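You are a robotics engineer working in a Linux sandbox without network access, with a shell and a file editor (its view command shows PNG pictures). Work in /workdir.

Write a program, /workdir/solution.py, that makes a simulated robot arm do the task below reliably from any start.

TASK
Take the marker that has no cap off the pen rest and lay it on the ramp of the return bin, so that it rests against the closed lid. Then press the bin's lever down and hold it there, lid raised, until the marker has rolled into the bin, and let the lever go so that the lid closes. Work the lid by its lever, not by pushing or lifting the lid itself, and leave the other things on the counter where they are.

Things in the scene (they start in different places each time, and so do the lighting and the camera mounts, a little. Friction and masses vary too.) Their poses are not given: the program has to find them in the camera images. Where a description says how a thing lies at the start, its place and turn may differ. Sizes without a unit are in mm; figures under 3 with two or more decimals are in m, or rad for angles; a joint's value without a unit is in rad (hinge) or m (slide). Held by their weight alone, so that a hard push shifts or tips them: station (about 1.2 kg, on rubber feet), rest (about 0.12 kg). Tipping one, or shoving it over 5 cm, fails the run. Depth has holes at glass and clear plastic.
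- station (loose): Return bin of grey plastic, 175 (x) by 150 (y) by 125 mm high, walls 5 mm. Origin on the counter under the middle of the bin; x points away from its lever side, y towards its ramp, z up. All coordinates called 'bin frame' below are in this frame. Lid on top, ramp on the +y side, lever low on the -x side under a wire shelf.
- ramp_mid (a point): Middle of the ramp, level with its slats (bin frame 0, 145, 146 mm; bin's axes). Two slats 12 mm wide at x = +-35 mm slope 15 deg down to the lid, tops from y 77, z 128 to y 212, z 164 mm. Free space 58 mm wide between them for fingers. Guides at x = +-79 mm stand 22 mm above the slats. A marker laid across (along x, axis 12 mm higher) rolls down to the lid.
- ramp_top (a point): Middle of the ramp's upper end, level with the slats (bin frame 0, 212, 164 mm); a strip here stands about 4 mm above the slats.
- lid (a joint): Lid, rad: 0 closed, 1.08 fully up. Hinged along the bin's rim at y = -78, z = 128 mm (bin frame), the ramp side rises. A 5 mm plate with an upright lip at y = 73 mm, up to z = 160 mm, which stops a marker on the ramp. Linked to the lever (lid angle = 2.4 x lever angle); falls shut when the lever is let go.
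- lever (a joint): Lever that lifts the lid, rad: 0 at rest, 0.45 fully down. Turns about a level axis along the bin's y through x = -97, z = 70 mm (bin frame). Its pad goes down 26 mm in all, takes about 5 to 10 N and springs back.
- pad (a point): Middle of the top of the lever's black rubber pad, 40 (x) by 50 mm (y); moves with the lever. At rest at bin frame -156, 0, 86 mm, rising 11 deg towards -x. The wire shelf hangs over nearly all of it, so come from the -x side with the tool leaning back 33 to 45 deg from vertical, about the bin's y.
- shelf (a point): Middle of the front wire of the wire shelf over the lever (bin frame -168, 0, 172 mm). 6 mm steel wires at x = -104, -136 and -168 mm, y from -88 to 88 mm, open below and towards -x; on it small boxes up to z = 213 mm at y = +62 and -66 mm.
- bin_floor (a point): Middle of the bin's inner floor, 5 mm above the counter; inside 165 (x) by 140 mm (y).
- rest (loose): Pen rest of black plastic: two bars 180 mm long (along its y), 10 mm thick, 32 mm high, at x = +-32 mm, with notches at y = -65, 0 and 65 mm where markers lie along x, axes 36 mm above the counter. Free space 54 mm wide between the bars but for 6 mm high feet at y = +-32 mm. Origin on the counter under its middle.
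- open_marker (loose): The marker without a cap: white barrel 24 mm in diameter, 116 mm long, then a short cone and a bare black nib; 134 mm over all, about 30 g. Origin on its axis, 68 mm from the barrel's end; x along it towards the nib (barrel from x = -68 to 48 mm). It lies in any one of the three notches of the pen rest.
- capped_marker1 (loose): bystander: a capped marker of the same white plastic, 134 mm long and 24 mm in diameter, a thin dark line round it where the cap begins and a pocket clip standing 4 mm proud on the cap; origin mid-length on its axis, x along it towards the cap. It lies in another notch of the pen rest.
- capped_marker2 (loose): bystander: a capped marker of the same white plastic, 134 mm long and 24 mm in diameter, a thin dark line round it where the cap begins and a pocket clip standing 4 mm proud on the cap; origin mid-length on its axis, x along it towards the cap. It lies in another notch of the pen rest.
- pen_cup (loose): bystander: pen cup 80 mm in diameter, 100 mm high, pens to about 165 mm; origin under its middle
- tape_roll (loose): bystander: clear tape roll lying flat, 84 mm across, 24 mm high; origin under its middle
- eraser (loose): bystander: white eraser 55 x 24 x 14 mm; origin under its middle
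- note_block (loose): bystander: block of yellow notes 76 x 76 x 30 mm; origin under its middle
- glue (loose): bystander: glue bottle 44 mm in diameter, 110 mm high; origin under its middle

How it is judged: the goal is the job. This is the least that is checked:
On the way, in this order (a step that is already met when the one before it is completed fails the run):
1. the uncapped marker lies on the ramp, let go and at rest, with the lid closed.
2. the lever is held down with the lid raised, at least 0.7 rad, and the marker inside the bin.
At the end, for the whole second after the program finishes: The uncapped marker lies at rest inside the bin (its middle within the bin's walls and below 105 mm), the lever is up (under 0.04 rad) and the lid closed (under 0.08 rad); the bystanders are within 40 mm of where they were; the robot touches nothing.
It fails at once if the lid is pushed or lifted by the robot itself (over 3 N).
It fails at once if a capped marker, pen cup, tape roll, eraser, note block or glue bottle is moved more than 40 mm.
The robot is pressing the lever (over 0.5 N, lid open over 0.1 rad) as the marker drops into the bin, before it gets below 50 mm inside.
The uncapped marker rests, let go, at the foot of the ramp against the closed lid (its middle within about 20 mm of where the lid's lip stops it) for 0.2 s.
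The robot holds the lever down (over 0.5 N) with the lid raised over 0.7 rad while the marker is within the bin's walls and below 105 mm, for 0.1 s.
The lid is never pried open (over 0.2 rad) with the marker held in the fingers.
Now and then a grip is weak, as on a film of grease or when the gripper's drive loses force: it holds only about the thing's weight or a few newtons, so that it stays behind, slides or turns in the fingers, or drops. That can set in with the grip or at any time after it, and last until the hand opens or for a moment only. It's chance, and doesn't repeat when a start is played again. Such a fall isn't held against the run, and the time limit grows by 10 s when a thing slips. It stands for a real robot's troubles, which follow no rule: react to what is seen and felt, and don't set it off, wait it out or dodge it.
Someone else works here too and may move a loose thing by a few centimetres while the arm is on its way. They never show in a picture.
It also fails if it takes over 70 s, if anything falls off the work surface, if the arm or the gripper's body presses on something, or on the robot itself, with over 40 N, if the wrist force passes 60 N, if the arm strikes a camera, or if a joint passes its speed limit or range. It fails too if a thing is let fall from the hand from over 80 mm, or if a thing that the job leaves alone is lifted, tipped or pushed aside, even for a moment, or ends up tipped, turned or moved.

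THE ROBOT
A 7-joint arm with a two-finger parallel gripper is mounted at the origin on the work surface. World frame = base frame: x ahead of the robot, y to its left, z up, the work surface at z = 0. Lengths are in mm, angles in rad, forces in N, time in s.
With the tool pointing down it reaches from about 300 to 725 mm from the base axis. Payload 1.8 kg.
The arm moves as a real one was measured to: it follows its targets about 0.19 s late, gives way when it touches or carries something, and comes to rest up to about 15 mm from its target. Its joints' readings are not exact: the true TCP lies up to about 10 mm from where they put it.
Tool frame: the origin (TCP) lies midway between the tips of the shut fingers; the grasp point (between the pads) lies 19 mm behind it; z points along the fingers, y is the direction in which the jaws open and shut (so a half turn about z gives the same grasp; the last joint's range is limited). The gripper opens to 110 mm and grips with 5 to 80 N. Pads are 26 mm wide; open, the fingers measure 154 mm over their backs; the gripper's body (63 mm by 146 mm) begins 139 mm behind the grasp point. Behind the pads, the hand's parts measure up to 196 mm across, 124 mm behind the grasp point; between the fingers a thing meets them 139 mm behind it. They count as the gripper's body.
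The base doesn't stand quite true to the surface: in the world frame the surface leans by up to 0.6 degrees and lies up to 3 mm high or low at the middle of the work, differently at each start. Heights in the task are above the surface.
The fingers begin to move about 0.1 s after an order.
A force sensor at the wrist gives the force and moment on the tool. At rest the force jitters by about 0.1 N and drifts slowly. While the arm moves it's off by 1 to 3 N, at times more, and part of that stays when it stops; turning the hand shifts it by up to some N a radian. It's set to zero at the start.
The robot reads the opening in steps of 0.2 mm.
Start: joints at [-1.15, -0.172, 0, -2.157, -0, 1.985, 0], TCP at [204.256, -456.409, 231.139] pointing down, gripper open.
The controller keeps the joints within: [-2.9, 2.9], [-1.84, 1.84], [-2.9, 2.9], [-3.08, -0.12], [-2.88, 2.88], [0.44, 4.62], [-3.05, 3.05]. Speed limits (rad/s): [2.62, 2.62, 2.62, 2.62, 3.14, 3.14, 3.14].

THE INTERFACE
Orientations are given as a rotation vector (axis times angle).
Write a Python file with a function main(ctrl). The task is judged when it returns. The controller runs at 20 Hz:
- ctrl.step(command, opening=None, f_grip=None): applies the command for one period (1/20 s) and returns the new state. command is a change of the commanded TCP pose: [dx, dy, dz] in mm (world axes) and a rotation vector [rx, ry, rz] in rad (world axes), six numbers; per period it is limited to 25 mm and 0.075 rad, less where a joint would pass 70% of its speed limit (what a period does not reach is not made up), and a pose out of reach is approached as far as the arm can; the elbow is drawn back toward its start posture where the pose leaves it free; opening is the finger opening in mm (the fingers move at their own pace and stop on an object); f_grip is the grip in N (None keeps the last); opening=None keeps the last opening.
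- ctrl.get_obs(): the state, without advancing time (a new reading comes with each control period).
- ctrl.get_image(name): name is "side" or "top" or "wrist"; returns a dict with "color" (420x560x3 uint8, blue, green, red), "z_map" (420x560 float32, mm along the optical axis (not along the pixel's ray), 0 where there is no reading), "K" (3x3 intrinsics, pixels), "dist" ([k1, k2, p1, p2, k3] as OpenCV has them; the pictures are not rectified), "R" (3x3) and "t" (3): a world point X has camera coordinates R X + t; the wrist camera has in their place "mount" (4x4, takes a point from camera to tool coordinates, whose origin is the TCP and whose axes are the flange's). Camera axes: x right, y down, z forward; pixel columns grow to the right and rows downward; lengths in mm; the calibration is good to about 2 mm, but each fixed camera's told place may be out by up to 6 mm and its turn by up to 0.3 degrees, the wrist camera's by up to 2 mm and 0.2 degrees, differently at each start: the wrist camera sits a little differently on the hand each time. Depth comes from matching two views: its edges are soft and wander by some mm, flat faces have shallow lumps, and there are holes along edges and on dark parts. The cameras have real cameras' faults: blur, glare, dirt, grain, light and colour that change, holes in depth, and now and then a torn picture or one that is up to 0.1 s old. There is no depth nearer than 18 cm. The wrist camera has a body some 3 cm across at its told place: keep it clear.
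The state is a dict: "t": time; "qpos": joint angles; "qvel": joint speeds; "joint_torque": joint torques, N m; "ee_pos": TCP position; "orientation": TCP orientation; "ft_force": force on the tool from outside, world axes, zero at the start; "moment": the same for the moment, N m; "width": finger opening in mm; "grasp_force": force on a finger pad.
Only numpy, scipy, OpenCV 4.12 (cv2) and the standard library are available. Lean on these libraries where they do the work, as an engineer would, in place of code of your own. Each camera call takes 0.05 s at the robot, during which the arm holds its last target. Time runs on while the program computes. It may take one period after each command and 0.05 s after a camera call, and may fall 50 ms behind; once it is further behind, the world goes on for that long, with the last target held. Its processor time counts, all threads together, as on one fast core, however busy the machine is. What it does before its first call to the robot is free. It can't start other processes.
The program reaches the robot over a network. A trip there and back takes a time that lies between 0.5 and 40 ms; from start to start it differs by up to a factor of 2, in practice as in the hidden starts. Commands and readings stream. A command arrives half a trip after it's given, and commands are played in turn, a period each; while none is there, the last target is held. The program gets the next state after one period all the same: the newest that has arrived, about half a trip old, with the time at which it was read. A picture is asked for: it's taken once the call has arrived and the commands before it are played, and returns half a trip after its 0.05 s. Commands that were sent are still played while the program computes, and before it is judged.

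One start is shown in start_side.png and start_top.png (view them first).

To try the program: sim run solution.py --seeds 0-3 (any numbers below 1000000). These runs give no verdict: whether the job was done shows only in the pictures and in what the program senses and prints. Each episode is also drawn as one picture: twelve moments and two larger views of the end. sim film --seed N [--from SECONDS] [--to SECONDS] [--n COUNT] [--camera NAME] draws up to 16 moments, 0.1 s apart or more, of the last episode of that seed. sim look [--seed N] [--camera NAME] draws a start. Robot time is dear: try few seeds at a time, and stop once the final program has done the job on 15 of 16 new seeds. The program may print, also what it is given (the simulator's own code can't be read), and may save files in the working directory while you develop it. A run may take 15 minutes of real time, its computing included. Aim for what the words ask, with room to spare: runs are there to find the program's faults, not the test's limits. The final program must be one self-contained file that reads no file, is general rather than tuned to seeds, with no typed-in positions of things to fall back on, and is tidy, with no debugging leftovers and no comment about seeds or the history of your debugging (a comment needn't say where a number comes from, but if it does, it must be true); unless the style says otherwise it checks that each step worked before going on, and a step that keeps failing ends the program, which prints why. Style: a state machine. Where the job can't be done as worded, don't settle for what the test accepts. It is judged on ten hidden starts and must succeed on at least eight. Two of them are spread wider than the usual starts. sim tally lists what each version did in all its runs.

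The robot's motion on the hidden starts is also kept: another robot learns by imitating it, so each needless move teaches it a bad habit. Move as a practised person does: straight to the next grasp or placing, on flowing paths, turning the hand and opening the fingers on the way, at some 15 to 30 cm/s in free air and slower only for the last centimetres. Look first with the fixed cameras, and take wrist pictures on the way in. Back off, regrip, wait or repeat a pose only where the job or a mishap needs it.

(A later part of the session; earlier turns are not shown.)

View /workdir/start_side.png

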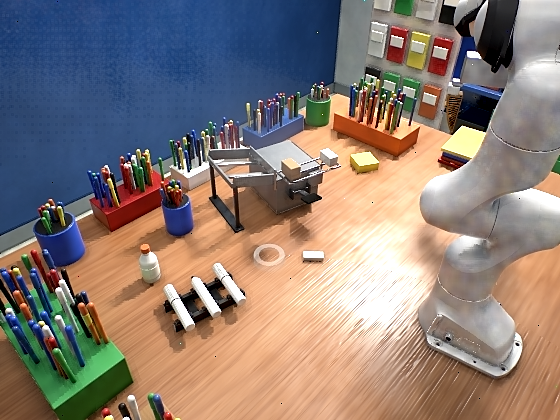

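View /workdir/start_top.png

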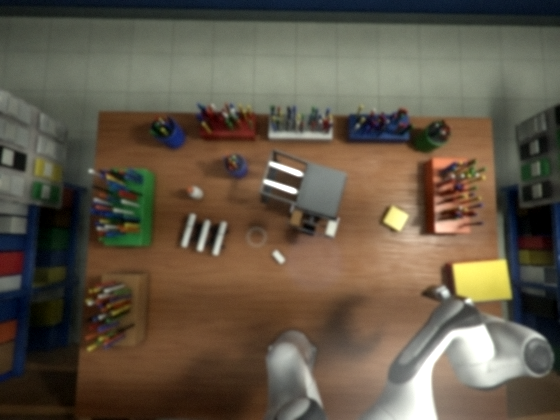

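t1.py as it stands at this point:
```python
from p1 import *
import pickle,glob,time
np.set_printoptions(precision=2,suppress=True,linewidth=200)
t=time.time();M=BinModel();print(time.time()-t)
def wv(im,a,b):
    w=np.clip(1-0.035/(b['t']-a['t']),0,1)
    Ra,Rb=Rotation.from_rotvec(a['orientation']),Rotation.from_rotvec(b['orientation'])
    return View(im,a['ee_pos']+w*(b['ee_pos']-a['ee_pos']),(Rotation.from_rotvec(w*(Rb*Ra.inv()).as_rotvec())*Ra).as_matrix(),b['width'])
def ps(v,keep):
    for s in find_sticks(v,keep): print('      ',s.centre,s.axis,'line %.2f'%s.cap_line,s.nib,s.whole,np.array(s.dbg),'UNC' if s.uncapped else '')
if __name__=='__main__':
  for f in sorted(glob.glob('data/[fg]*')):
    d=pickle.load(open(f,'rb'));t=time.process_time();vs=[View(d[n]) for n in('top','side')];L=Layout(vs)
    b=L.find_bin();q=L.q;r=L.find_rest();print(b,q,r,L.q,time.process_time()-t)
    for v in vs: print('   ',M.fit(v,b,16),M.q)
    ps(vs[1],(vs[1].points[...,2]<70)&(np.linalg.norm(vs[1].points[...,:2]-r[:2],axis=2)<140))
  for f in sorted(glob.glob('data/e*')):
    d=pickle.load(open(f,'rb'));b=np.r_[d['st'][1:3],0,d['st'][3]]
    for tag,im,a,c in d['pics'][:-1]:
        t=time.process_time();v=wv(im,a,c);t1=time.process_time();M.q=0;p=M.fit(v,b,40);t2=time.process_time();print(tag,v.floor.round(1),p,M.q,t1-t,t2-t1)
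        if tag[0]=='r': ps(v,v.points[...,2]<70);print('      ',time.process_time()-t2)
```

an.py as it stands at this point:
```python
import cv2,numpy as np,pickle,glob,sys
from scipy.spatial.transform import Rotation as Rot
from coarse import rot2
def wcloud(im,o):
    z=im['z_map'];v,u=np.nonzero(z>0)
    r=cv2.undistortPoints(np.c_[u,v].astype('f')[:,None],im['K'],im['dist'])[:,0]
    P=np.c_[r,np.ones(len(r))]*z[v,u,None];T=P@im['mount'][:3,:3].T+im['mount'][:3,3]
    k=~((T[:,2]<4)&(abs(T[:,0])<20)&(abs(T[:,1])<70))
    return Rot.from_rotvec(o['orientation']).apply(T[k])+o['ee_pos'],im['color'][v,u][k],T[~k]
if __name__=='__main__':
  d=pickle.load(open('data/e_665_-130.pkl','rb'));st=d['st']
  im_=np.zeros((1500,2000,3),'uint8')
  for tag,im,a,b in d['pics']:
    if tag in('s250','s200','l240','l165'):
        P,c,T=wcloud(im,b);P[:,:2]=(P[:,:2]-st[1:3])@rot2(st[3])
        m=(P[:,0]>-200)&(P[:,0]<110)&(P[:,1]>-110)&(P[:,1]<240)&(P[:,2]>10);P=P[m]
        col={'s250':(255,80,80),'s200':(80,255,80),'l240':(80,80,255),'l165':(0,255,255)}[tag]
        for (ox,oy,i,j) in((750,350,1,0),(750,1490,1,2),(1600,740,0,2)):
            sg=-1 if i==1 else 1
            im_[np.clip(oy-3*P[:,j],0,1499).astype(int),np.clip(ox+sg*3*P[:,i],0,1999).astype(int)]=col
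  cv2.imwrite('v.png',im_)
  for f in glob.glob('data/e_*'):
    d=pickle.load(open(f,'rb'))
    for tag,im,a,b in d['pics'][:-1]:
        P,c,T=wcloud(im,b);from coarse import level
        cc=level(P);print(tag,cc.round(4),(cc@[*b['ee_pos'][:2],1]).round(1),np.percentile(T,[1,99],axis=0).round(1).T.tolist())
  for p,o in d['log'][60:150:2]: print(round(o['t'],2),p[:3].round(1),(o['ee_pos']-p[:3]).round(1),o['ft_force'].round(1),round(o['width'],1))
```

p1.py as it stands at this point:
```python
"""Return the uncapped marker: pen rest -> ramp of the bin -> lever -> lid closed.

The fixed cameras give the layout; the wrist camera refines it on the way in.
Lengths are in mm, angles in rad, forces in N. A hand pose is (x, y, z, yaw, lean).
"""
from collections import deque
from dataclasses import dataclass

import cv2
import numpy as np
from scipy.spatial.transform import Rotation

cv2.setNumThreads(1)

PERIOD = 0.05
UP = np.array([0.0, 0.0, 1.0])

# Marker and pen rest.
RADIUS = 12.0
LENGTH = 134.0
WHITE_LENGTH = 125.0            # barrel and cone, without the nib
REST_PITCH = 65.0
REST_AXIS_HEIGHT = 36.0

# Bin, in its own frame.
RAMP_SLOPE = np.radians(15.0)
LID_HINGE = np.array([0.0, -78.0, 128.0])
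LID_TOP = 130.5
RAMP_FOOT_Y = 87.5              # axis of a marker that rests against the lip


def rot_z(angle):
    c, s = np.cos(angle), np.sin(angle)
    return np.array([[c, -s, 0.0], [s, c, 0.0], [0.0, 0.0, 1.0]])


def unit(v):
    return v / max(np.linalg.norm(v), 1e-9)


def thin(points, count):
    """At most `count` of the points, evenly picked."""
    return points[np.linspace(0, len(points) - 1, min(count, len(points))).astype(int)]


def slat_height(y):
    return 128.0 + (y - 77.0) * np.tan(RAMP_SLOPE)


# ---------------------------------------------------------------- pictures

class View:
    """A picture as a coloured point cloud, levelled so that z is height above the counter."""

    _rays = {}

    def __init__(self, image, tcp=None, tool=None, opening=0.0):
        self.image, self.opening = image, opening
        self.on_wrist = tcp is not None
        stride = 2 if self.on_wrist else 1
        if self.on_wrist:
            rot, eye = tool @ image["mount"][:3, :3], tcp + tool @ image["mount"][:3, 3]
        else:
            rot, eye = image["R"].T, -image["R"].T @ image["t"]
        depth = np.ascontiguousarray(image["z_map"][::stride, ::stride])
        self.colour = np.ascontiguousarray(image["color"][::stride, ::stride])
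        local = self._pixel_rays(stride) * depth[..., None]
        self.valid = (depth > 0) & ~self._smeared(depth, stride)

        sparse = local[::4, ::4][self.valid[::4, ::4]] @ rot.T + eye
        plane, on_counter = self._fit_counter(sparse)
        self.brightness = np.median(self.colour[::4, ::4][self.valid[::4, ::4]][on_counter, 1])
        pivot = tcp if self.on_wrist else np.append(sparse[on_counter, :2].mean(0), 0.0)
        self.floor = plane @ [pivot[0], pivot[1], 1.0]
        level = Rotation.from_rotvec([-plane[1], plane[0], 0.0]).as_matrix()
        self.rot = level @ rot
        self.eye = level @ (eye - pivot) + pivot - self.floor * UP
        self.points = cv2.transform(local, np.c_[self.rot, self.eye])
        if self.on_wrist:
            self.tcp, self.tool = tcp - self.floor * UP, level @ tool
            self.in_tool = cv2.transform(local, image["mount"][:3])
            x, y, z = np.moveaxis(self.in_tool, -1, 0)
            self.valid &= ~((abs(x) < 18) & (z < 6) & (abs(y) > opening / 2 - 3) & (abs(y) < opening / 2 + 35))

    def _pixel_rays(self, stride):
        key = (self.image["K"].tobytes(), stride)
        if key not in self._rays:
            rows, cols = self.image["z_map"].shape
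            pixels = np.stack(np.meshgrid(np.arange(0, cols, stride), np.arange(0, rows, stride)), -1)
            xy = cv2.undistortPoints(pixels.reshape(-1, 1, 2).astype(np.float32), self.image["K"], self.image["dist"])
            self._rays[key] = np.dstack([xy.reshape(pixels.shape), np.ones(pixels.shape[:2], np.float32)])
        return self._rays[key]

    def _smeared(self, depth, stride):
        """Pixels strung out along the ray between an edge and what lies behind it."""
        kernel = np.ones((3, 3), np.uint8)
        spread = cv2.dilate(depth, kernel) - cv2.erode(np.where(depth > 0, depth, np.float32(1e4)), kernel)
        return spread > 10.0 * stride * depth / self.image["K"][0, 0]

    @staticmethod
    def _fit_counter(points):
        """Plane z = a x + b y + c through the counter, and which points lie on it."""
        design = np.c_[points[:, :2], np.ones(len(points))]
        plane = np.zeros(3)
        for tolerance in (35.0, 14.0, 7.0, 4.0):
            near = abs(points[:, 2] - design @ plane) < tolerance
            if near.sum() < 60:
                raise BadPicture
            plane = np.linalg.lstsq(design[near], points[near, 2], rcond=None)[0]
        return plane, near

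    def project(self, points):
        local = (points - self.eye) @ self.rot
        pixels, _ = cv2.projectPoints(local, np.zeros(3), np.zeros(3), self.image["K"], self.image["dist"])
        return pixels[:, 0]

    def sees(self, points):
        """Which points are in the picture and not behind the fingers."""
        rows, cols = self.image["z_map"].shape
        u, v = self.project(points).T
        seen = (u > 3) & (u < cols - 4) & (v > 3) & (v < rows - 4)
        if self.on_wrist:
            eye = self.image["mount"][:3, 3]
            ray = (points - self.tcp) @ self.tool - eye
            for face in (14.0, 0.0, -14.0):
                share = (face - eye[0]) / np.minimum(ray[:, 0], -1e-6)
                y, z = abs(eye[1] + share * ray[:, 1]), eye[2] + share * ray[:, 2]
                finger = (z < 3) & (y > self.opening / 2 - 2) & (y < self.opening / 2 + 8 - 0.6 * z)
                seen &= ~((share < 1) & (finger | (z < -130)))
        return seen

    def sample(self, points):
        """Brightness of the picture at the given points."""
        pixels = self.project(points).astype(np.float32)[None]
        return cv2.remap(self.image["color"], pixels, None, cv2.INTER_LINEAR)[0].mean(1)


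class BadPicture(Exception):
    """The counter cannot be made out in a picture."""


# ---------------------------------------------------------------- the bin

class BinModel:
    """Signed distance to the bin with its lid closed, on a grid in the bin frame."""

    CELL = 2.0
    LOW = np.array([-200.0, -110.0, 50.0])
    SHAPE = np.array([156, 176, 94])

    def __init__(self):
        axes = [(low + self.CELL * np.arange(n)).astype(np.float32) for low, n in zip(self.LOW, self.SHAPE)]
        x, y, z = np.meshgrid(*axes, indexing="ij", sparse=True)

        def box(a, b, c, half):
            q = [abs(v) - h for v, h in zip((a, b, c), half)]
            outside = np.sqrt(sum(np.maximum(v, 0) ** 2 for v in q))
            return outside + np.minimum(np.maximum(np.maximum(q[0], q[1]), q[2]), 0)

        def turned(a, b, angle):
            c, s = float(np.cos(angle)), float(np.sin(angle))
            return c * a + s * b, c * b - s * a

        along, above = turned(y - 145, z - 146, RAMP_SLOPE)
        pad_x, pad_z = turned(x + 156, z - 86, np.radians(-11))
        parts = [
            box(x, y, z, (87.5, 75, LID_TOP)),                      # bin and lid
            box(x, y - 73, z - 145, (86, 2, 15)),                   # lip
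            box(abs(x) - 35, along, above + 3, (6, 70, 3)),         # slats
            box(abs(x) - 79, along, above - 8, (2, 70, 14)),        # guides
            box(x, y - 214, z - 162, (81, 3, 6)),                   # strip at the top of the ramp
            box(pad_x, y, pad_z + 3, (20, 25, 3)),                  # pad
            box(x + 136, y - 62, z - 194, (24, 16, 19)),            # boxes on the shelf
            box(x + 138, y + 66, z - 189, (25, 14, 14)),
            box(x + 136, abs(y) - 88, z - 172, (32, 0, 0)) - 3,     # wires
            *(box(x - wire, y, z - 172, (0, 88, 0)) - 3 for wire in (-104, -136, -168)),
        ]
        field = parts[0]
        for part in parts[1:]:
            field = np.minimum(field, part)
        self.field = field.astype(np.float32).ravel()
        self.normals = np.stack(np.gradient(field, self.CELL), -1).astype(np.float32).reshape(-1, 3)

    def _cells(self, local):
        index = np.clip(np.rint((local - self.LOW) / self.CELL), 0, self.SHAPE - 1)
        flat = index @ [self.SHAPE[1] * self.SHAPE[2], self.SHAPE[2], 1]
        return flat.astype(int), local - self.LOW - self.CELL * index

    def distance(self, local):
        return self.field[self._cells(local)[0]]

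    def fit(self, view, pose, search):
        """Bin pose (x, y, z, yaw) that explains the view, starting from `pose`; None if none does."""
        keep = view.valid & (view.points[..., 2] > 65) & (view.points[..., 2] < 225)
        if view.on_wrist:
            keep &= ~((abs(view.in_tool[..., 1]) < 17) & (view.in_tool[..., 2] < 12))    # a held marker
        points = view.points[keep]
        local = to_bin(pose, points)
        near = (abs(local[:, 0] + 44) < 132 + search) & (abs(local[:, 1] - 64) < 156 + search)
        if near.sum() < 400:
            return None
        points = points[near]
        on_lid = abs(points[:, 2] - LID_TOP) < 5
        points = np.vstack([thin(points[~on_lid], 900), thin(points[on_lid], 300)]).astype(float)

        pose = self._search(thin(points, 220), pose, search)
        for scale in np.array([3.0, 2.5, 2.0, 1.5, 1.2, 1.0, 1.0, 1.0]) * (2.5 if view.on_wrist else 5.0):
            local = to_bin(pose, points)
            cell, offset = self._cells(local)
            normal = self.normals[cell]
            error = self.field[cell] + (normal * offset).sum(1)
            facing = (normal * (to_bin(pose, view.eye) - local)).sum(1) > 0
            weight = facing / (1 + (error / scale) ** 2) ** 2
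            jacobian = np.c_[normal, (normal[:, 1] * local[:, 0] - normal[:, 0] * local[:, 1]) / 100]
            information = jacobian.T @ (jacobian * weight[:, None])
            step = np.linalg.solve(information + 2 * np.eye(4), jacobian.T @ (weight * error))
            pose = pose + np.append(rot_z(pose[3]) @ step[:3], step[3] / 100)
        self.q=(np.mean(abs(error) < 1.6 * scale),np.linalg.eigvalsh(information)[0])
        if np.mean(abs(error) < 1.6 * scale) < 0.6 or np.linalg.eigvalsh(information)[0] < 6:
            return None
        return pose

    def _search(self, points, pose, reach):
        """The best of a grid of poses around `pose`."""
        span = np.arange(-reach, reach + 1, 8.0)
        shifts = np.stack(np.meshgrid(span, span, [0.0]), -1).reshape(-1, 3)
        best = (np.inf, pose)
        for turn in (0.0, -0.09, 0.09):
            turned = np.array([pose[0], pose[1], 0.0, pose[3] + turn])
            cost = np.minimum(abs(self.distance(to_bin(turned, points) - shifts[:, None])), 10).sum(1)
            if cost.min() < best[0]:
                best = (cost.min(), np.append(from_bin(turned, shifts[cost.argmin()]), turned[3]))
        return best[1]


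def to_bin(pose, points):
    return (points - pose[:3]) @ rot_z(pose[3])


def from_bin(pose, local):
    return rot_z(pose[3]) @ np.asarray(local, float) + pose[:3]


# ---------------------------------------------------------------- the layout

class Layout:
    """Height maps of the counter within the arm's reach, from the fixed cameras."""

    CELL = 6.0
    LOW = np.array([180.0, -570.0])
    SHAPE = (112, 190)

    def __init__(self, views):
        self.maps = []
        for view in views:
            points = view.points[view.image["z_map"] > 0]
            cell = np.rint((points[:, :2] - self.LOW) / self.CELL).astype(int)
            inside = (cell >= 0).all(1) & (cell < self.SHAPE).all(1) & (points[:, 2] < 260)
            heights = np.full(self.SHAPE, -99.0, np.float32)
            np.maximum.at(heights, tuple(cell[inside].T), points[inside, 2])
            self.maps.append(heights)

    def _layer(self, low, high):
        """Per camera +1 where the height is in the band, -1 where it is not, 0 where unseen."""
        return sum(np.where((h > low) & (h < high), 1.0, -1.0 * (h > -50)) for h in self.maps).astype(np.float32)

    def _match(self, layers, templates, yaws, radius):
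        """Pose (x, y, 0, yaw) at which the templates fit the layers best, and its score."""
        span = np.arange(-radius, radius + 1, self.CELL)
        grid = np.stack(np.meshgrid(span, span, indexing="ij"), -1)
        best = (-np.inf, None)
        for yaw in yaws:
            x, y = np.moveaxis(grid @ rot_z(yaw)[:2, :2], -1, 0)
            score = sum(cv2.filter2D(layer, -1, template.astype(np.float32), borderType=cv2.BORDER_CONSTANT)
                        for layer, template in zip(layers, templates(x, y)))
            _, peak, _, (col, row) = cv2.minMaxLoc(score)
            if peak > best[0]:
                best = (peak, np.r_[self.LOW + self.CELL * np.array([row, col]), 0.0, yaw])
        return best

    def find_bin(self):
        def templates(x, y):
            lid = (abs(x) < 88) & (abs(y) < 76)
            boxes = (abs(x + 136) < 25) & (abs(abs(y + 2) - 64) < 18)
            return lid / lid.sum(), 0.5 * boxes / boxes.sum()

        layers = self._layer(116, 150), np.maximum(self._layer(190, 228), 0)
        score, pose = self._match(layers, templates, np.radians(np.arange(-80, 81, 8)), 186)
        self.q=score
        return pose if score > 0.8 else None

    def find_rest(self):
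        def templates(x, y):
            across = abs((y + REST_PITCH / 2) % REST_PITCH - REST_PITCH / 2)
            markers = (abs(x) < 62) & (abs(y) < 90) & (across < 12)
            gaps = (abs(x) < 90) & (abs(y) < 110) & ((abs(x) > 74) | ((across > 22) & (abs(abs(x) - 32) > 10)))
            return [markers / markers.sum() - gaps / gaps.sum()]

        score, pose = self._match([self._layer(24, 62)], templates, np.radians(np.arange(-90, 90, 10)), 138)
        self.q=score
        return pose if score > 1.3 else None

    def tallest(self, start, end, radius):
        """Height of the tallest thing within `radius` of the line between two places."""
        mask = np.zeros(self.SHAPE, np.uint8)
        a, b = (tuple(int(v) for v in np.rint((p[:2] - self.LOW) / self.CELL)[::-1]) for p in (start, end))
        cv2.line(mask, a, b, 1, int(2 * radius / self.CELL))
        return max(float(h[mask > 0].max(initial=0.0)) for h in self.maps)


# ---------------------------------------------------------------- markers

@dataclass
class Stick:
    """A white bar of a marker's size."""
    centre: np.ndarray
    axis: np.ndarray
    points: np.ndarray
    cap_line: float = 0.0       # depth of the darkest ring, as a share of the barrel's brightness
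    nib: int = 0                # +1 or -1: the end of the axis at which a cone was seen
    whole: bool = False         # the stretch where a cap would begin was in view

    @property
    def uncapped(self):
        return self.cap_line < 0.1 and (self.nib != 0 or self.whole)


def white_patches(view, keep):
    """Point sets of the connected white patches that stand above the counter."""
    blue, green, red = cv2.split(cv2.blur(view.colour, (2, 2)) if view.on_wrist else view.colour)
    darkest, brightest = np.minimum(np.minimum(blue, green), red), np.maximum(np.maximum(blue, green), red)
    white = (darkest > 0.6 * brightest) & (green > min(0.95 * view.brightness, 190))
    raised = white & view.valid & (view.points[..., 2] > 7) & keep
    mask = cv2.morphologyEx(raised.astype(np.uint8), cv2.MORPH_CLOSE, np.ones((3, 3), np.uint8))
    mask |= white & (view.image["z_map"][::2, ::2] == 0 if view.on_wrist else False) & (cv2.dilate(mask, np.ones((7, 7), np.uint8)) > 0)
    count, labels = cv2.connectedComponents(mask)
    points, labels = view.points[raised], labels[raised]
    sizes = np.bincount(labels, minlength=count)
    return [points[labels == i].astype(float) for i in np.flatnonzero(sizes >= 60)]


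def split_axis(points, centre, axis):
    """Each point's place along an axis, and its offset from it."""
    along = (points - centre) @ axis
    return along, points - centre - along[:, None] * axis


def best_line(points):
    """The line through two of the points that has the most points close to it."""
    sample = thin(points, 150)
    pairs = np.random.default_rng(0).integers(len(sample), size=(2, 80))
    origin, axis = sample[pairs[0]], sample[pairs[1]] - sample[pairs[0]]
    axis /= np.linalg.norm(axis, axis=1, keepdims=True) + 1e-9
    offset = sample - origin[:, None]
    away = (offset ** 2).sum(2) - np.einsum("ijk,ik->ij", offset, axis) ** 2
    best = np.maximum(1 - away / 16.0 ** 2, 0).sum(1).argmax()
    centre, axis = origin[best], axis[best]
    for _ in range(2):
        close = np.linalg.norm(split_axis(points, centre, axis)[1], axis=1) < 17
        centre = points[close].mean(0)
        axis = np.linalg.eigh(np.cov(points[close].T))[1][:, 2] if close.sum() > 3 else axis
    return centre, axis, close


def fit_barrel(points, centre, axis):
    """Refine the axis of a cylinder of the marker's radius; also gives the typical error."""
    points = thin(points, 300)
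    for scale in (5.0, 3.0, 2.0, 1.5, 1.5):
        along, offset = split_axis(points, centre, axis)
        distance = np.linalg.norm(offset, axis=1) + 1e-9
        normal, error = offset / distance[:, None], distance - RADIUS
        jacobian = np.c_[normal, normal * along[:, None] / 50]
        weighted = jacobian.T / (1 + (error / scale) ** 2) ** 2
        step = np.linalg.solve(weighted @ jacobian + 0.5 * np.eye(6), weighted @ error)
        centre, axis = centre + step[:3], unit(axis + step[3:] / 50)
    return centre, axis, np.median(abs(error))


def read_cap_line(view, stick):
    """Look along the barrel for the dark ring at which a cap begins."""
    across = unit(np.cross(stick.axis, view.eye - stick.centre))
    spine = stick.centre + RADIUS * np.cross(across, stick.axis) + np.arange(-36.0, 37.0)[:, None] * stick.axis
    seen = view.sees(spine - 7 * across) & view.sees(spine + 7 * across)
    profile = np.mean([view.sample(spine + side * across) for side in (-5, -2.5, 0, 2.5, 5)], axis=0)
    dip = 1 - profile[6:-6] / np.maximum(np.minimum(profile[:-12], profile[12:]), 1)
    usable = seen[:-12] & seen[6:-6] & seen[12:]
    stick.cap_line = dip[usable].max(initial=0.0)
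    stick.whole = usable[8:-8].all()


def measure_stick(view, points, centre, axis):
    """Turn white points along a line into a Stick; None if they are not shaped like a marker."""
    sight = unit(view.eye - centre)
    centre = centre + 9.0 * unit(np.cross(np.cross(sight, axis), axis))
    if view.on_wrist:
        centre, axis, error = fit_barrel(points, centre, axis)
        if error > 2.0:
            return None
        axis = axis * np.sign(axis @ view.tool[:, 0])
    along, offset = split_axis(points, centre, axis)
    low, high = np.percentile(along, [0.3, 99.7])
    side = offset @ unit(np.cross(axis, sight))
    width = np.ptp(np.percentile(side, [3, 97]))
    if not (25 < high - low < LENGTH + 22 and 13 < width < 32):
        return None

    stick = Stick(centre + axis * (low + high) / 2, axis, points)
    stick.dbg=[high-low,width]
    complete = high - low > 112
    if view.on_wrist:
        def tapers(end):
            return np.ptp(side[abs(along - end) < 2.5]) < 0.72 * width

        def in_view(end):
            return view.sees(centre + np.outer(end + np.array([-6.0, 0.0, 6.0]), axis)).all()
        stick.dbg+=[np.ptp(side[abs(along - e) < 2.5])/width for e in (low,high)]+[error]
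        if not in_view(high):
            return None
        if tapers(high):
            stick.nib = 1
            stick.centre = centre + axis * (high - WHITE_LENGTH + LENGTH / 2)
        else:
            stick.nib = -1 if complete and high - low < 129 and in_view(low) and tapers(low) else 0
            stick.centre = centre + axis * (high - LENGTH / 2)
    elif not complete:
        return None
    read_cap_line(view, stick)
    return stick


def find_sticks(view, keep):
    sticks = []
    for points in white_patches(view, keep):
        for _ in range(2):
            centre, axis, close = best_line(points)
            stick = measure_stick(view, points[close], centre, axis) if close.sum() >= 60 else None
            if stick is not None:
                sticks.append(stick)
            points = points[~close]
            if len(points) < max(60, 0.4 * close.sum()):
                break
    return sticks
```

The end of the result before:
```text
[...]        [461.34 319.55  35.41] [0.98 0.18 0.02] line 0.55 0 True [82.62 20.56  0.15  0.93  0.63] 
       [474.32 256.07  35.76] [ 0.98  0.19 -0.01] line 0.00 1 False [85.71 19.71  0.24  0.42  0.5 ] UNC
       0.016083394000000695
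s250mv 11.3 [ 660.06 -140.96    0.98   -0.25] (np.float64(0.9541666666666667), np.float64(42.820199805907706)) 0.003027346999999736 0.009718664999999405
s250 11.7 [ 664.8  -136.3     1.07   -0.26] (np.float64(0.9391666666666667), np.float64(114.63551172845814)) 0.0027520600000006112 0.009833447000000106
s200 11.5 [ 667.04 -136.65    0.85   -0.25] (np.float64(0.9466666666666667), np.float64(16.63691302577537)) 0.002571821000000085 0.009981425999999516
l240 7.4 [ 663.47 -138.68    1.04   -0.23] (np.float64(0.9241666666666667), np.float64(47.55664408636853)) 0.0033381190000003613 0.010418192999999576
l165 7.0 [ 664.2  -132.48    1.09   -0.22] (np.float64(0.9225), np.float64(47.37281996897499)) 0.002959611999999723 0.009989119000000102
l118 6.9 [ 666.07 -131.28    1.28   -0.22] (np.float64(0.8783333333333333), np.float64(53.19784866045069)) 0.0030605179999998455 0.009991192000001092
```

```bash
cd /workdir; cat > t2.py <<'E'
from t1 import *
F=M.field.reshape(M.SHAPE)
def overlay(L):
    im=np.zeros((1000,1700,3),'uint8');s=3
    out=(F[:,:,:]<0.5)
    def put(mask,f):
        i,j=np.nonzero(mask&~cv2.erode(mask.astype('uint8'),np.ones((3,3))).astype(bool)); f(i,j)
    def a(x,y,c): im[np.clip(330-s*x,0,999).astype(int),np.clip(720-s*y,0,1699).astype(int)]=c
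    def b(x,z,c): im[np.clip(700-s*z,0,999).astype(int),np.clip(1400+s*x,0,1699).astype(int)]=c
    def c_(y,z,c): im[np.clip(1260-s*z,0,999).astype(int),np.clip(1720-s*y-100,0,1699).astype(int)]=c
    a(L[:,0],L[:,1],(0,200,0))
    m=(L[:,1]>85)&(L[:,1]<205)&(abs(L[:,0])<95);b(L[m,0],L[m,2]-slat_height(L[m,1])+150,(0,200,0))
    m=(abs(L[:,0])<60);c_(L[m,1],L[m,2],(0,200,0))
    g=lambda k,i:M.LOW[k]+2*i
    put(out[:,:,41:].any(2)|out[:,:,:40].any(2)&False,lambda i,j:a(g(0,i),g(1,j),(0,0,255)))
    put(out[:,:,15:22].any(2),lambda i,j:a(g(0,i),g(1,j),(0,0,255)))
    put(out[:,127,:],lambda i,j:b(g(0,i),g(2,j)-slat_height(144)+150,(0,0,255)))
    put(out[117,:,:],lambda i,j:c_(g(1,i),g(2,j),(0,0,255)))
    return im
if __name__=='__main__':
  d=pickle.load(open('data/e_665_-130.pkl','rb'));b=np.r_[d['st'][1:3],0,d['st'][3]];o=[]
  for tag,im,a,c in d['pics'][:-1]:
    if tag in('s250','l240'):
        v=wv(im,a,c);p=M.fit(v,b,40);P=v.points[v.valid];o.append(overlay(to_bin(p,P[P[:,2]>60])))
  cv2.imwrite('v.png',np.vstack(o))
E
python3 t2.py
```

View /workdir/v.png

```text
1.7738163471221924
```

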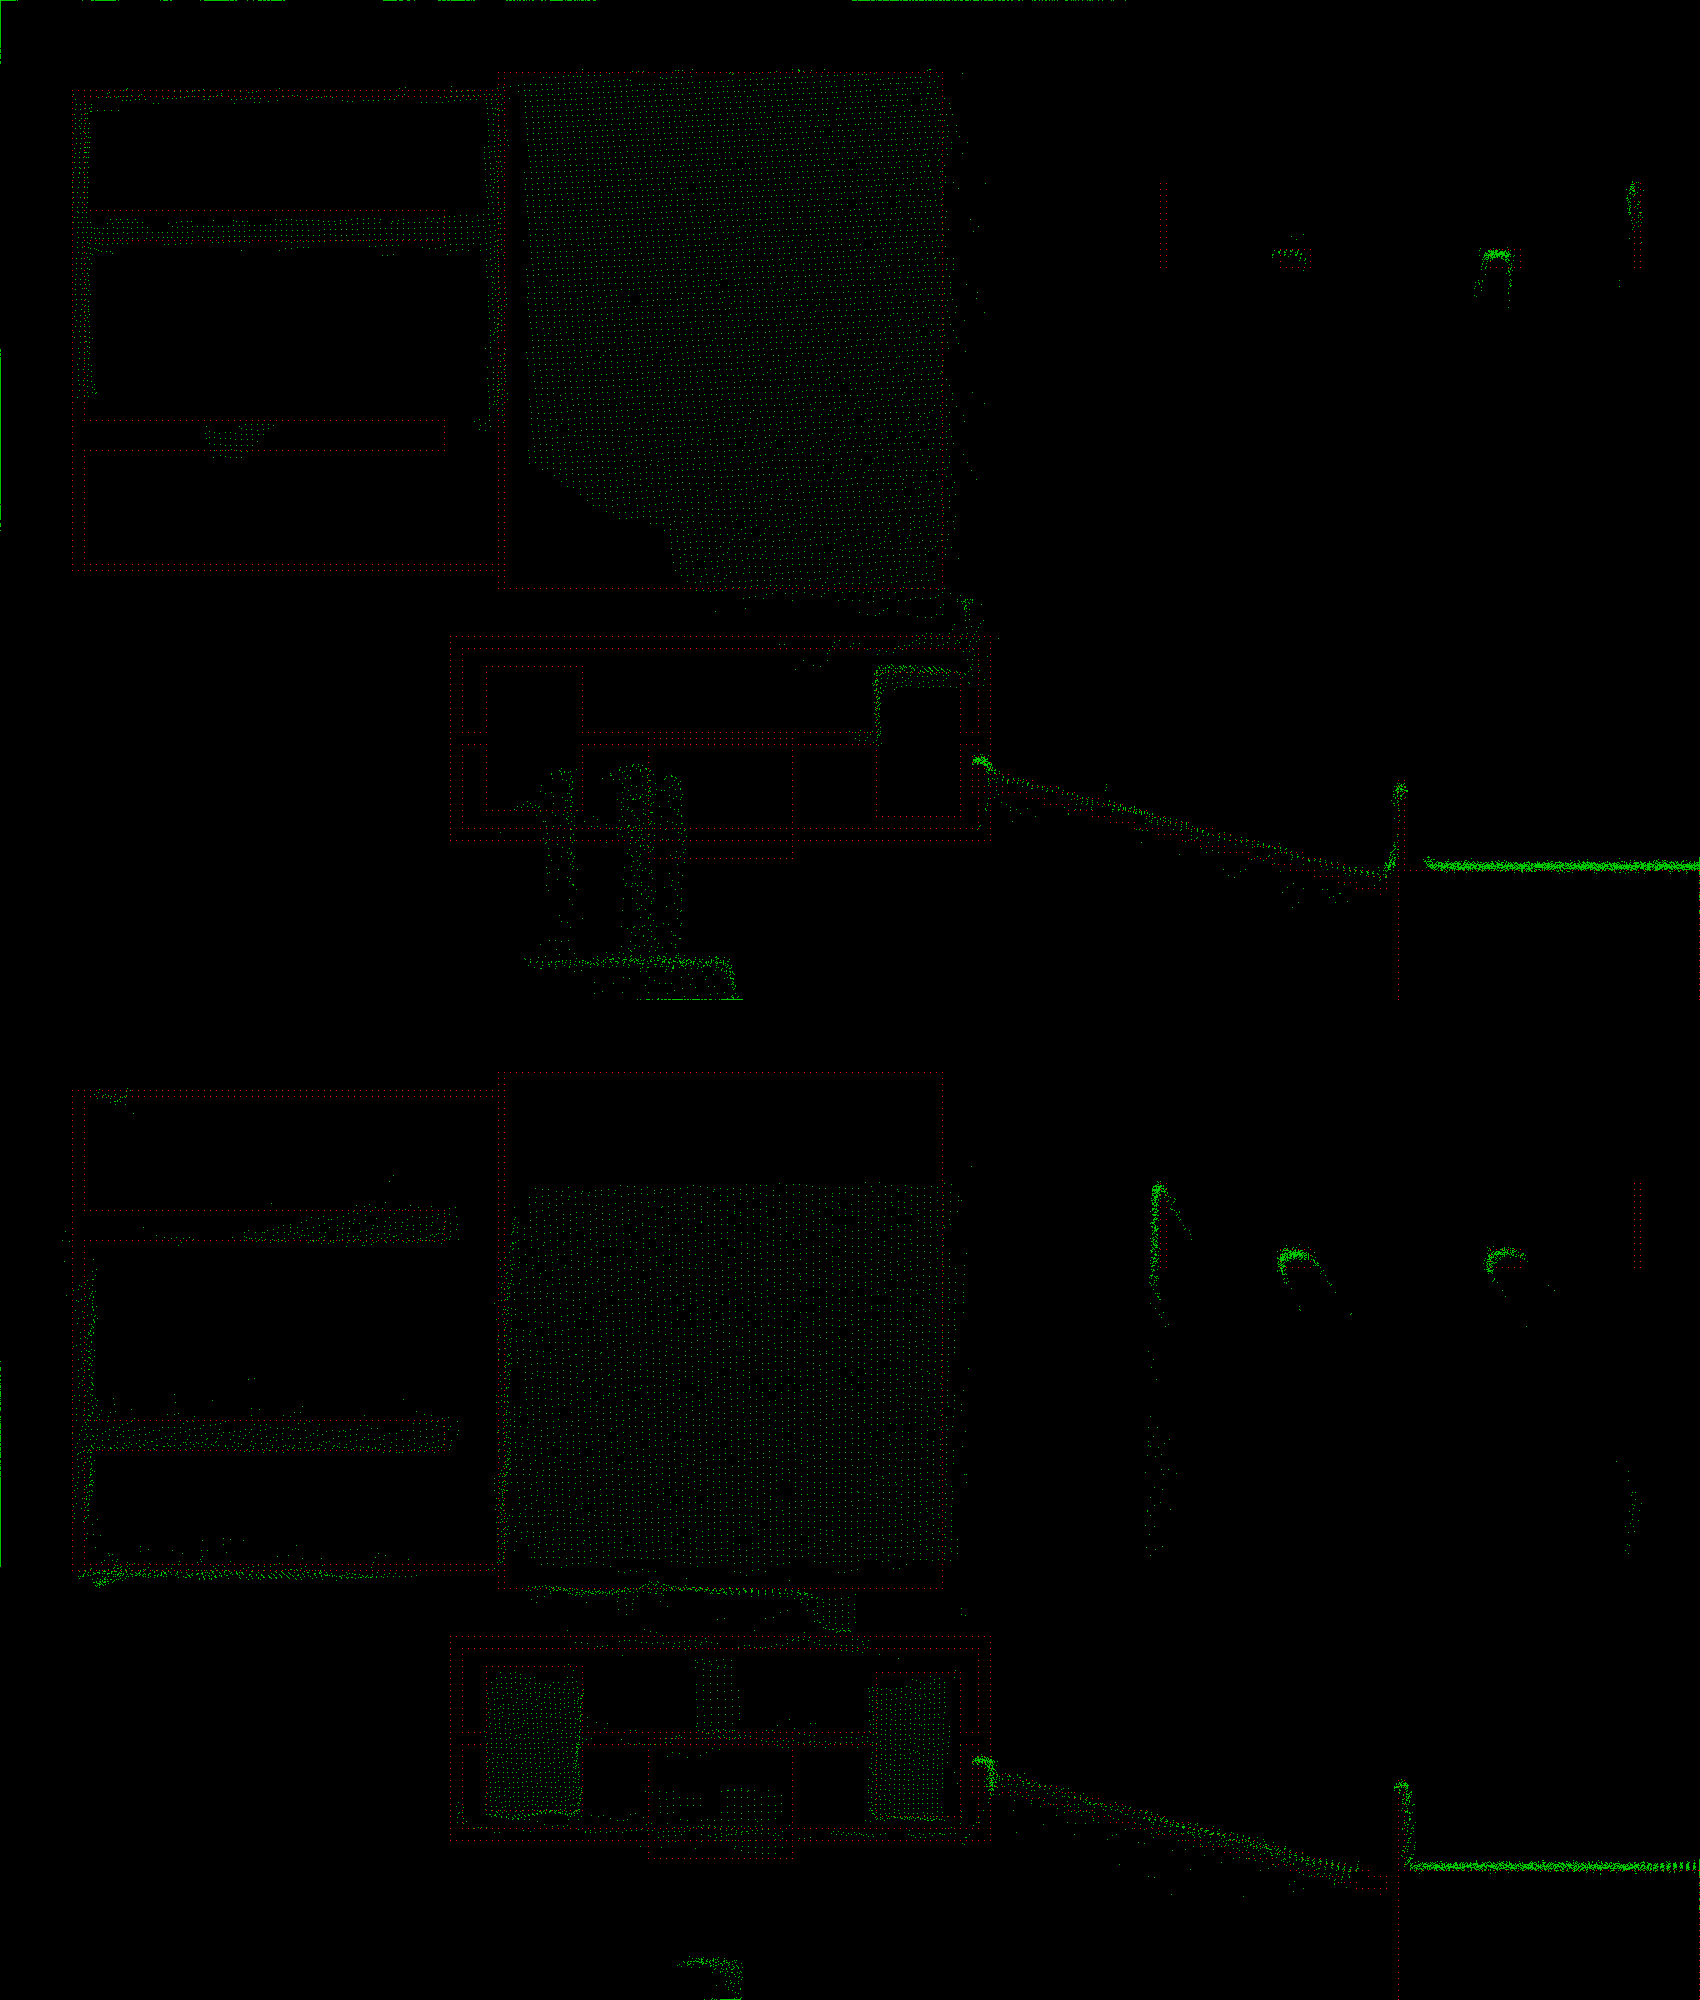

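```bash
cd /workdir; python3 - <<'E'
s=open('p1.py').read()
s=s.replace("LID_TOP = 130.5","LID_TOP = 132.5")
s=s.replace("box(x, y, z, (87.5, 75, LID_TOP)),                      # bin and lid","box(x, y + 2, z, (86, 75, LID_TOP - 2)) - 2,            # bin and lid")
s=s.replace("box(x, y - 73, z - 145, (86, 2, 15)),   ","box(x, y - 73, z - 145, (84, 0, 13)) - 2,")
s=s.replace("box(abs(x) - 35, along, above + 3, (6, 70, 3)),    ","box(abs(x) - 35, along, above + 5, (1, 68, 0)) - 5,")
s=s.replace("box(abs(x) - 79, along, above - 8, (2, 70, 14)),    ","box(abs(x) - 79, along, above - 8, (0, 68, 12)) - 2,")
s=s.replace("box(x, y - 214, z - 162, (81, 3, 6)),    ","box(x, y - 213, z - 162, (78, 0, 3)) - 3,")
s=s.replace("abs(y) - 88, z - 172","abs(y) - 85, z - 172").replace("(0, 88, 0)","(0, 85, 0)")
s=s.replace("facing = (normal * (to_bin(pose, view.eye) - local)).sum(1) > 0","facing = normal @ unit(to_bin(pose, view.eye) - local.mean(0)) > -0.4")
s=s.replace("[3.0, 2.5, 2.0, 1.5, 1.2, 1.0, 1.0, 1.0]","[3.0, 3.0, 2.0, 2.0, 1.5, 1.5, 1.2, 1.2, 1.2, 1.2, 1.2, 1.2]")
open('p1.py','w').write(s)
E
python3 t1.py | grep -E '^[slr]|^    [\[N]' | cut -c1-110; python3 t2.py
cat > dyn.py <<'E'
import pickle,glob,numpy as np
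for f in glob.glob('data/e_*'):
    L=pickle.load(open(f,'rb'))['log'];t=np.array([o['t'] for p,o in L]);r=np.array([p[:3] for p,o in L]);m=np.array([o['ee_pos'] for p,o in L])
    k=t<14
    for d in np.arange(.12,.26,.02):
        e=m-np.stack([np.interp(t-d,t,r[:,i]) for i in range(3)],1);print(round(d,2),e[k].std(0).round(1),end=' | ')
    print()
E
python3 dyn.py
```

View /workdir/v.png

```text
    [641.16 -64.94  -0.75  -0.07] (np.float64(0.8490384615384615), np.float64(39.41038968136381))
    [638.86 -69.16   0.9   -0.02] (np.float64(0.8825), np.float64(56.607398970364095))
    [ 595.46 -129.08    0.72   -0.04] (np.float64(0.8399326032013479), np.float64(64.39297411968188))
    [ 588.98 -115.79    0.1    -0.  ] (np.float64(0.8833333333333333), np.float64(59.62002108650319))
    [ 660.97 -131.94   -2.02   -0.25] (np.float64(0.8240985048372911), np.float64(38.39824476774922))
    [ 659.93 -117.05    1.37   -0.22] (np.float64(0.8283333333333334), np.float64(67.26763400715087))
    [ 565.83 -250.16   -1.35   -0.2 ] (np.float64(0.8675324675324675), np.float64(50.35254201984909))
    [ 562.41 -232.75   -1.65   -0.14] (np.float64(0.8641666666666666), np.float64(61.62230169142481))
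    [ 587.36 -178.6    -0.3    -0.3 ] (np.float64(0.8153846153846154), np.float64(45.706407941460725))
    [ 596.31 -174.78    3.18   -0.28] (np.float64(0.8641666666666666), np.float64(76.77826454888229))
    [ 629.38 -284.16   -1.6    -0.27] (np.float64(0.8058333333333333), np.float64(48.053633872999264))
    [ 627.5  -269.55   -4.48   -0.21] (np.float64(0.7776831345826235), np.float64(46.30994846528896))
    [ 647.63 -107.46    0.41   -0.25] (np.float64(0.8342592592592593), np.float64(38.76184237202294))
    [ 653.16 -105.91    0.     -0.2 ] (np.float64(0.8075), np.float64(58.806253397487325))
    [659.96 -75.54   0.76  -0.24] (np.float64(0.8777573529411765), np.float64(51.750775585439))
    [645.27 -73.57   0.32  -0.18] (np.float64(0.7833333333333333), np.float64(54.3348258964761))
    [639.3  -35.86   0.67  -0.29] (np.float64(0.8282265552460538), np.float64(51.78925274052368))
    [626.68 -38.99   2.15  -0.26] (np.float64(0.7225), np.float64(68.57009326332542))
    [ 591.91 -258.49    0.86   -0.  ] (np.float64(0.8533333333333334), np.float64(54.667069271698935))
    [ 593.73 -259.03    2.7     0.04] (np.float64(0.8883333333333333), np.float64(60.18793788789085))
    [ 622.67 -215.86   -2.32   -0.3 ] (np.float64(0.8119584055459272), np.float64(48.36881719378821))
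    [ 612.39 -218.77    0.7    -0.27] (np.float64(0.8241666666666667), np.float64(66.28855488282417))
r230mv 8.3 [ 568.73 -251.79    1.44   -0.19] (np.float64(0.9666666666666667), np.float64(13.090147915602055)) 
r230mv 7.8 [ 574.71 -226.53    1.11   -0.15] (np.float64(0.8637770897832817), np.float64(28.247061706501388)) 
r230mv 8.2 None (np.float64(0.9588888888888889), np.float64(2.176241614262394)) 0.003807047000000452 0.0105723
r230mv 8.2 [ 572.79 -236.3     0.25   -0.13] (np.float64(0.7147613762486127), np.float64(7.178134928286004)) 0
r230 8.5 None 0 0.0033650679999990274 0.0005392569999997932
r130mv 7.5 None 0 0.003857084999999927 0.0006794299999999254
r130 8.9 None 0 0.0037012610000015655 0.0004322979999997756
r75 9.1 None 0 0.0035000979999999515 0.0003850070000002148
s250mv 7.9 [ 565.71 -261.93    0.93   -0.2 ] (np.float64(0.9691666666666666), np.float64(37.5417992366172)) 0.
s250 8.2 [ 566.41 -252.83    1.04   -0.2 ] (np.float64(0.955), np.float64(115.48414200188564)) 0.0033776670000
s200 8.4 [ 567.06 -252.06    0.97   -0.2 ] (np.float64(0.9541666666666667), np.float64(60.83398534039551)) 0.0
l240 7.3 [ 566.86 -255.78    1.03   -0.18] (np.float64(0.9333333333333333), np.float64(59.87461946254112)) 0.0
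l165 7.2 [ 567.8  -252.09    1.     -0.18] (np.float64(0.9266666666666666), np.float64(56.36031354225839)) 0.0
l118 7.4 [ 568.96 -250.05    0.75   -0.18] (np.float64(0.9008333333333334), np.float64(54.658730287698106)) 0.
r230mv 4.8 None (np.float64(0.8414839797639123), np.float64(2.9058444977400555)) 0.004166542000000106 0.009345
r230mv 6.0 None (np.float64(0.9850746268656716), np.float64(1.7993183346801584)) 0.0031788890000008507 0.00862
r230mv 7.9 [ 666.63 -127.82   -0.36   -0.21] (np.float64(0.9338942307692307), np.float64(9.264194238849434)) 0
r230mv 8.9 None (np.float64(0.9977777777777778), np.float64(4.575509077936166)) 0.0030613610000003177 0.009033
r230 10.9 None 0 0.002980558999999161 0.0005717440000001517
r130mv 9.9 None 0 0.003053254999999311 0.0005847279999997568
r130 10.7 None 0 0.003097434999999038 0.000460243000000915
r75 10.5 None 0 0.00306181200000033 0.00038944000000107337
s250mv 11.3 [ 660.75 -141.32   -0.12   -0.25] (np.float64(0.9625), np.float64(53.147442793035005)) 0.002746917
s250 11.7 [ 664.07 -136.16   -0.09   -0.25] (np.float64(0.9541666666666667), np.float64(134.7491248206058)) 0.
s200 11.5 [ 665.22 -136.32   -0.2    -0.25] (np.float64(0.9525), np.float64(33.74366091396337)) 0.002713078999
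l240 7.4 [ 663.39 -138.75   -0.08   -0.23] (np.float64(0.9341666666666667), np.float64(54.34460572909566)) 0.0
l165 7.0 [ 664.57 -132.76   -0.11   -0.22] (np.float64(0.9308333333333333), np.float64(55.51480394273906)) 0.0
l118 6.9 [ 666.39 -131.45   -0.1    -0.22] (np.float64(0.8866666666666667), np.float64(56.69670091896044)) 0.0
1.2834365367889404
0.12 [ 5.7 13.9  9.3] | 0.14 [ 5.3 11.2  7.9] | 0.16 [5.  8.7 6.4] | 0.18 [4.9 6.2 4.9] | 0.2 [5.  4.  3.5] | 0.22 [5.1 3.1 2.3] | 0.24 [5.4 4.2 1.7] | 0.26 [5.9 6.4 2.3] | 
0.12 [ 6.8 12.6  9. ] | 0.14 [ 6.2 10.   7.6] | 0.16 [5.7 7.6 6.1] | 0.18 [5.5 5.5 4.7] | 0.2 [5.4 4.3 3.4] | 0.22 [5.6 4.8 2.3] | 0.24 [5.9 6.5 1.9] | 0.26 [6.4 8.8 2.7] |
```

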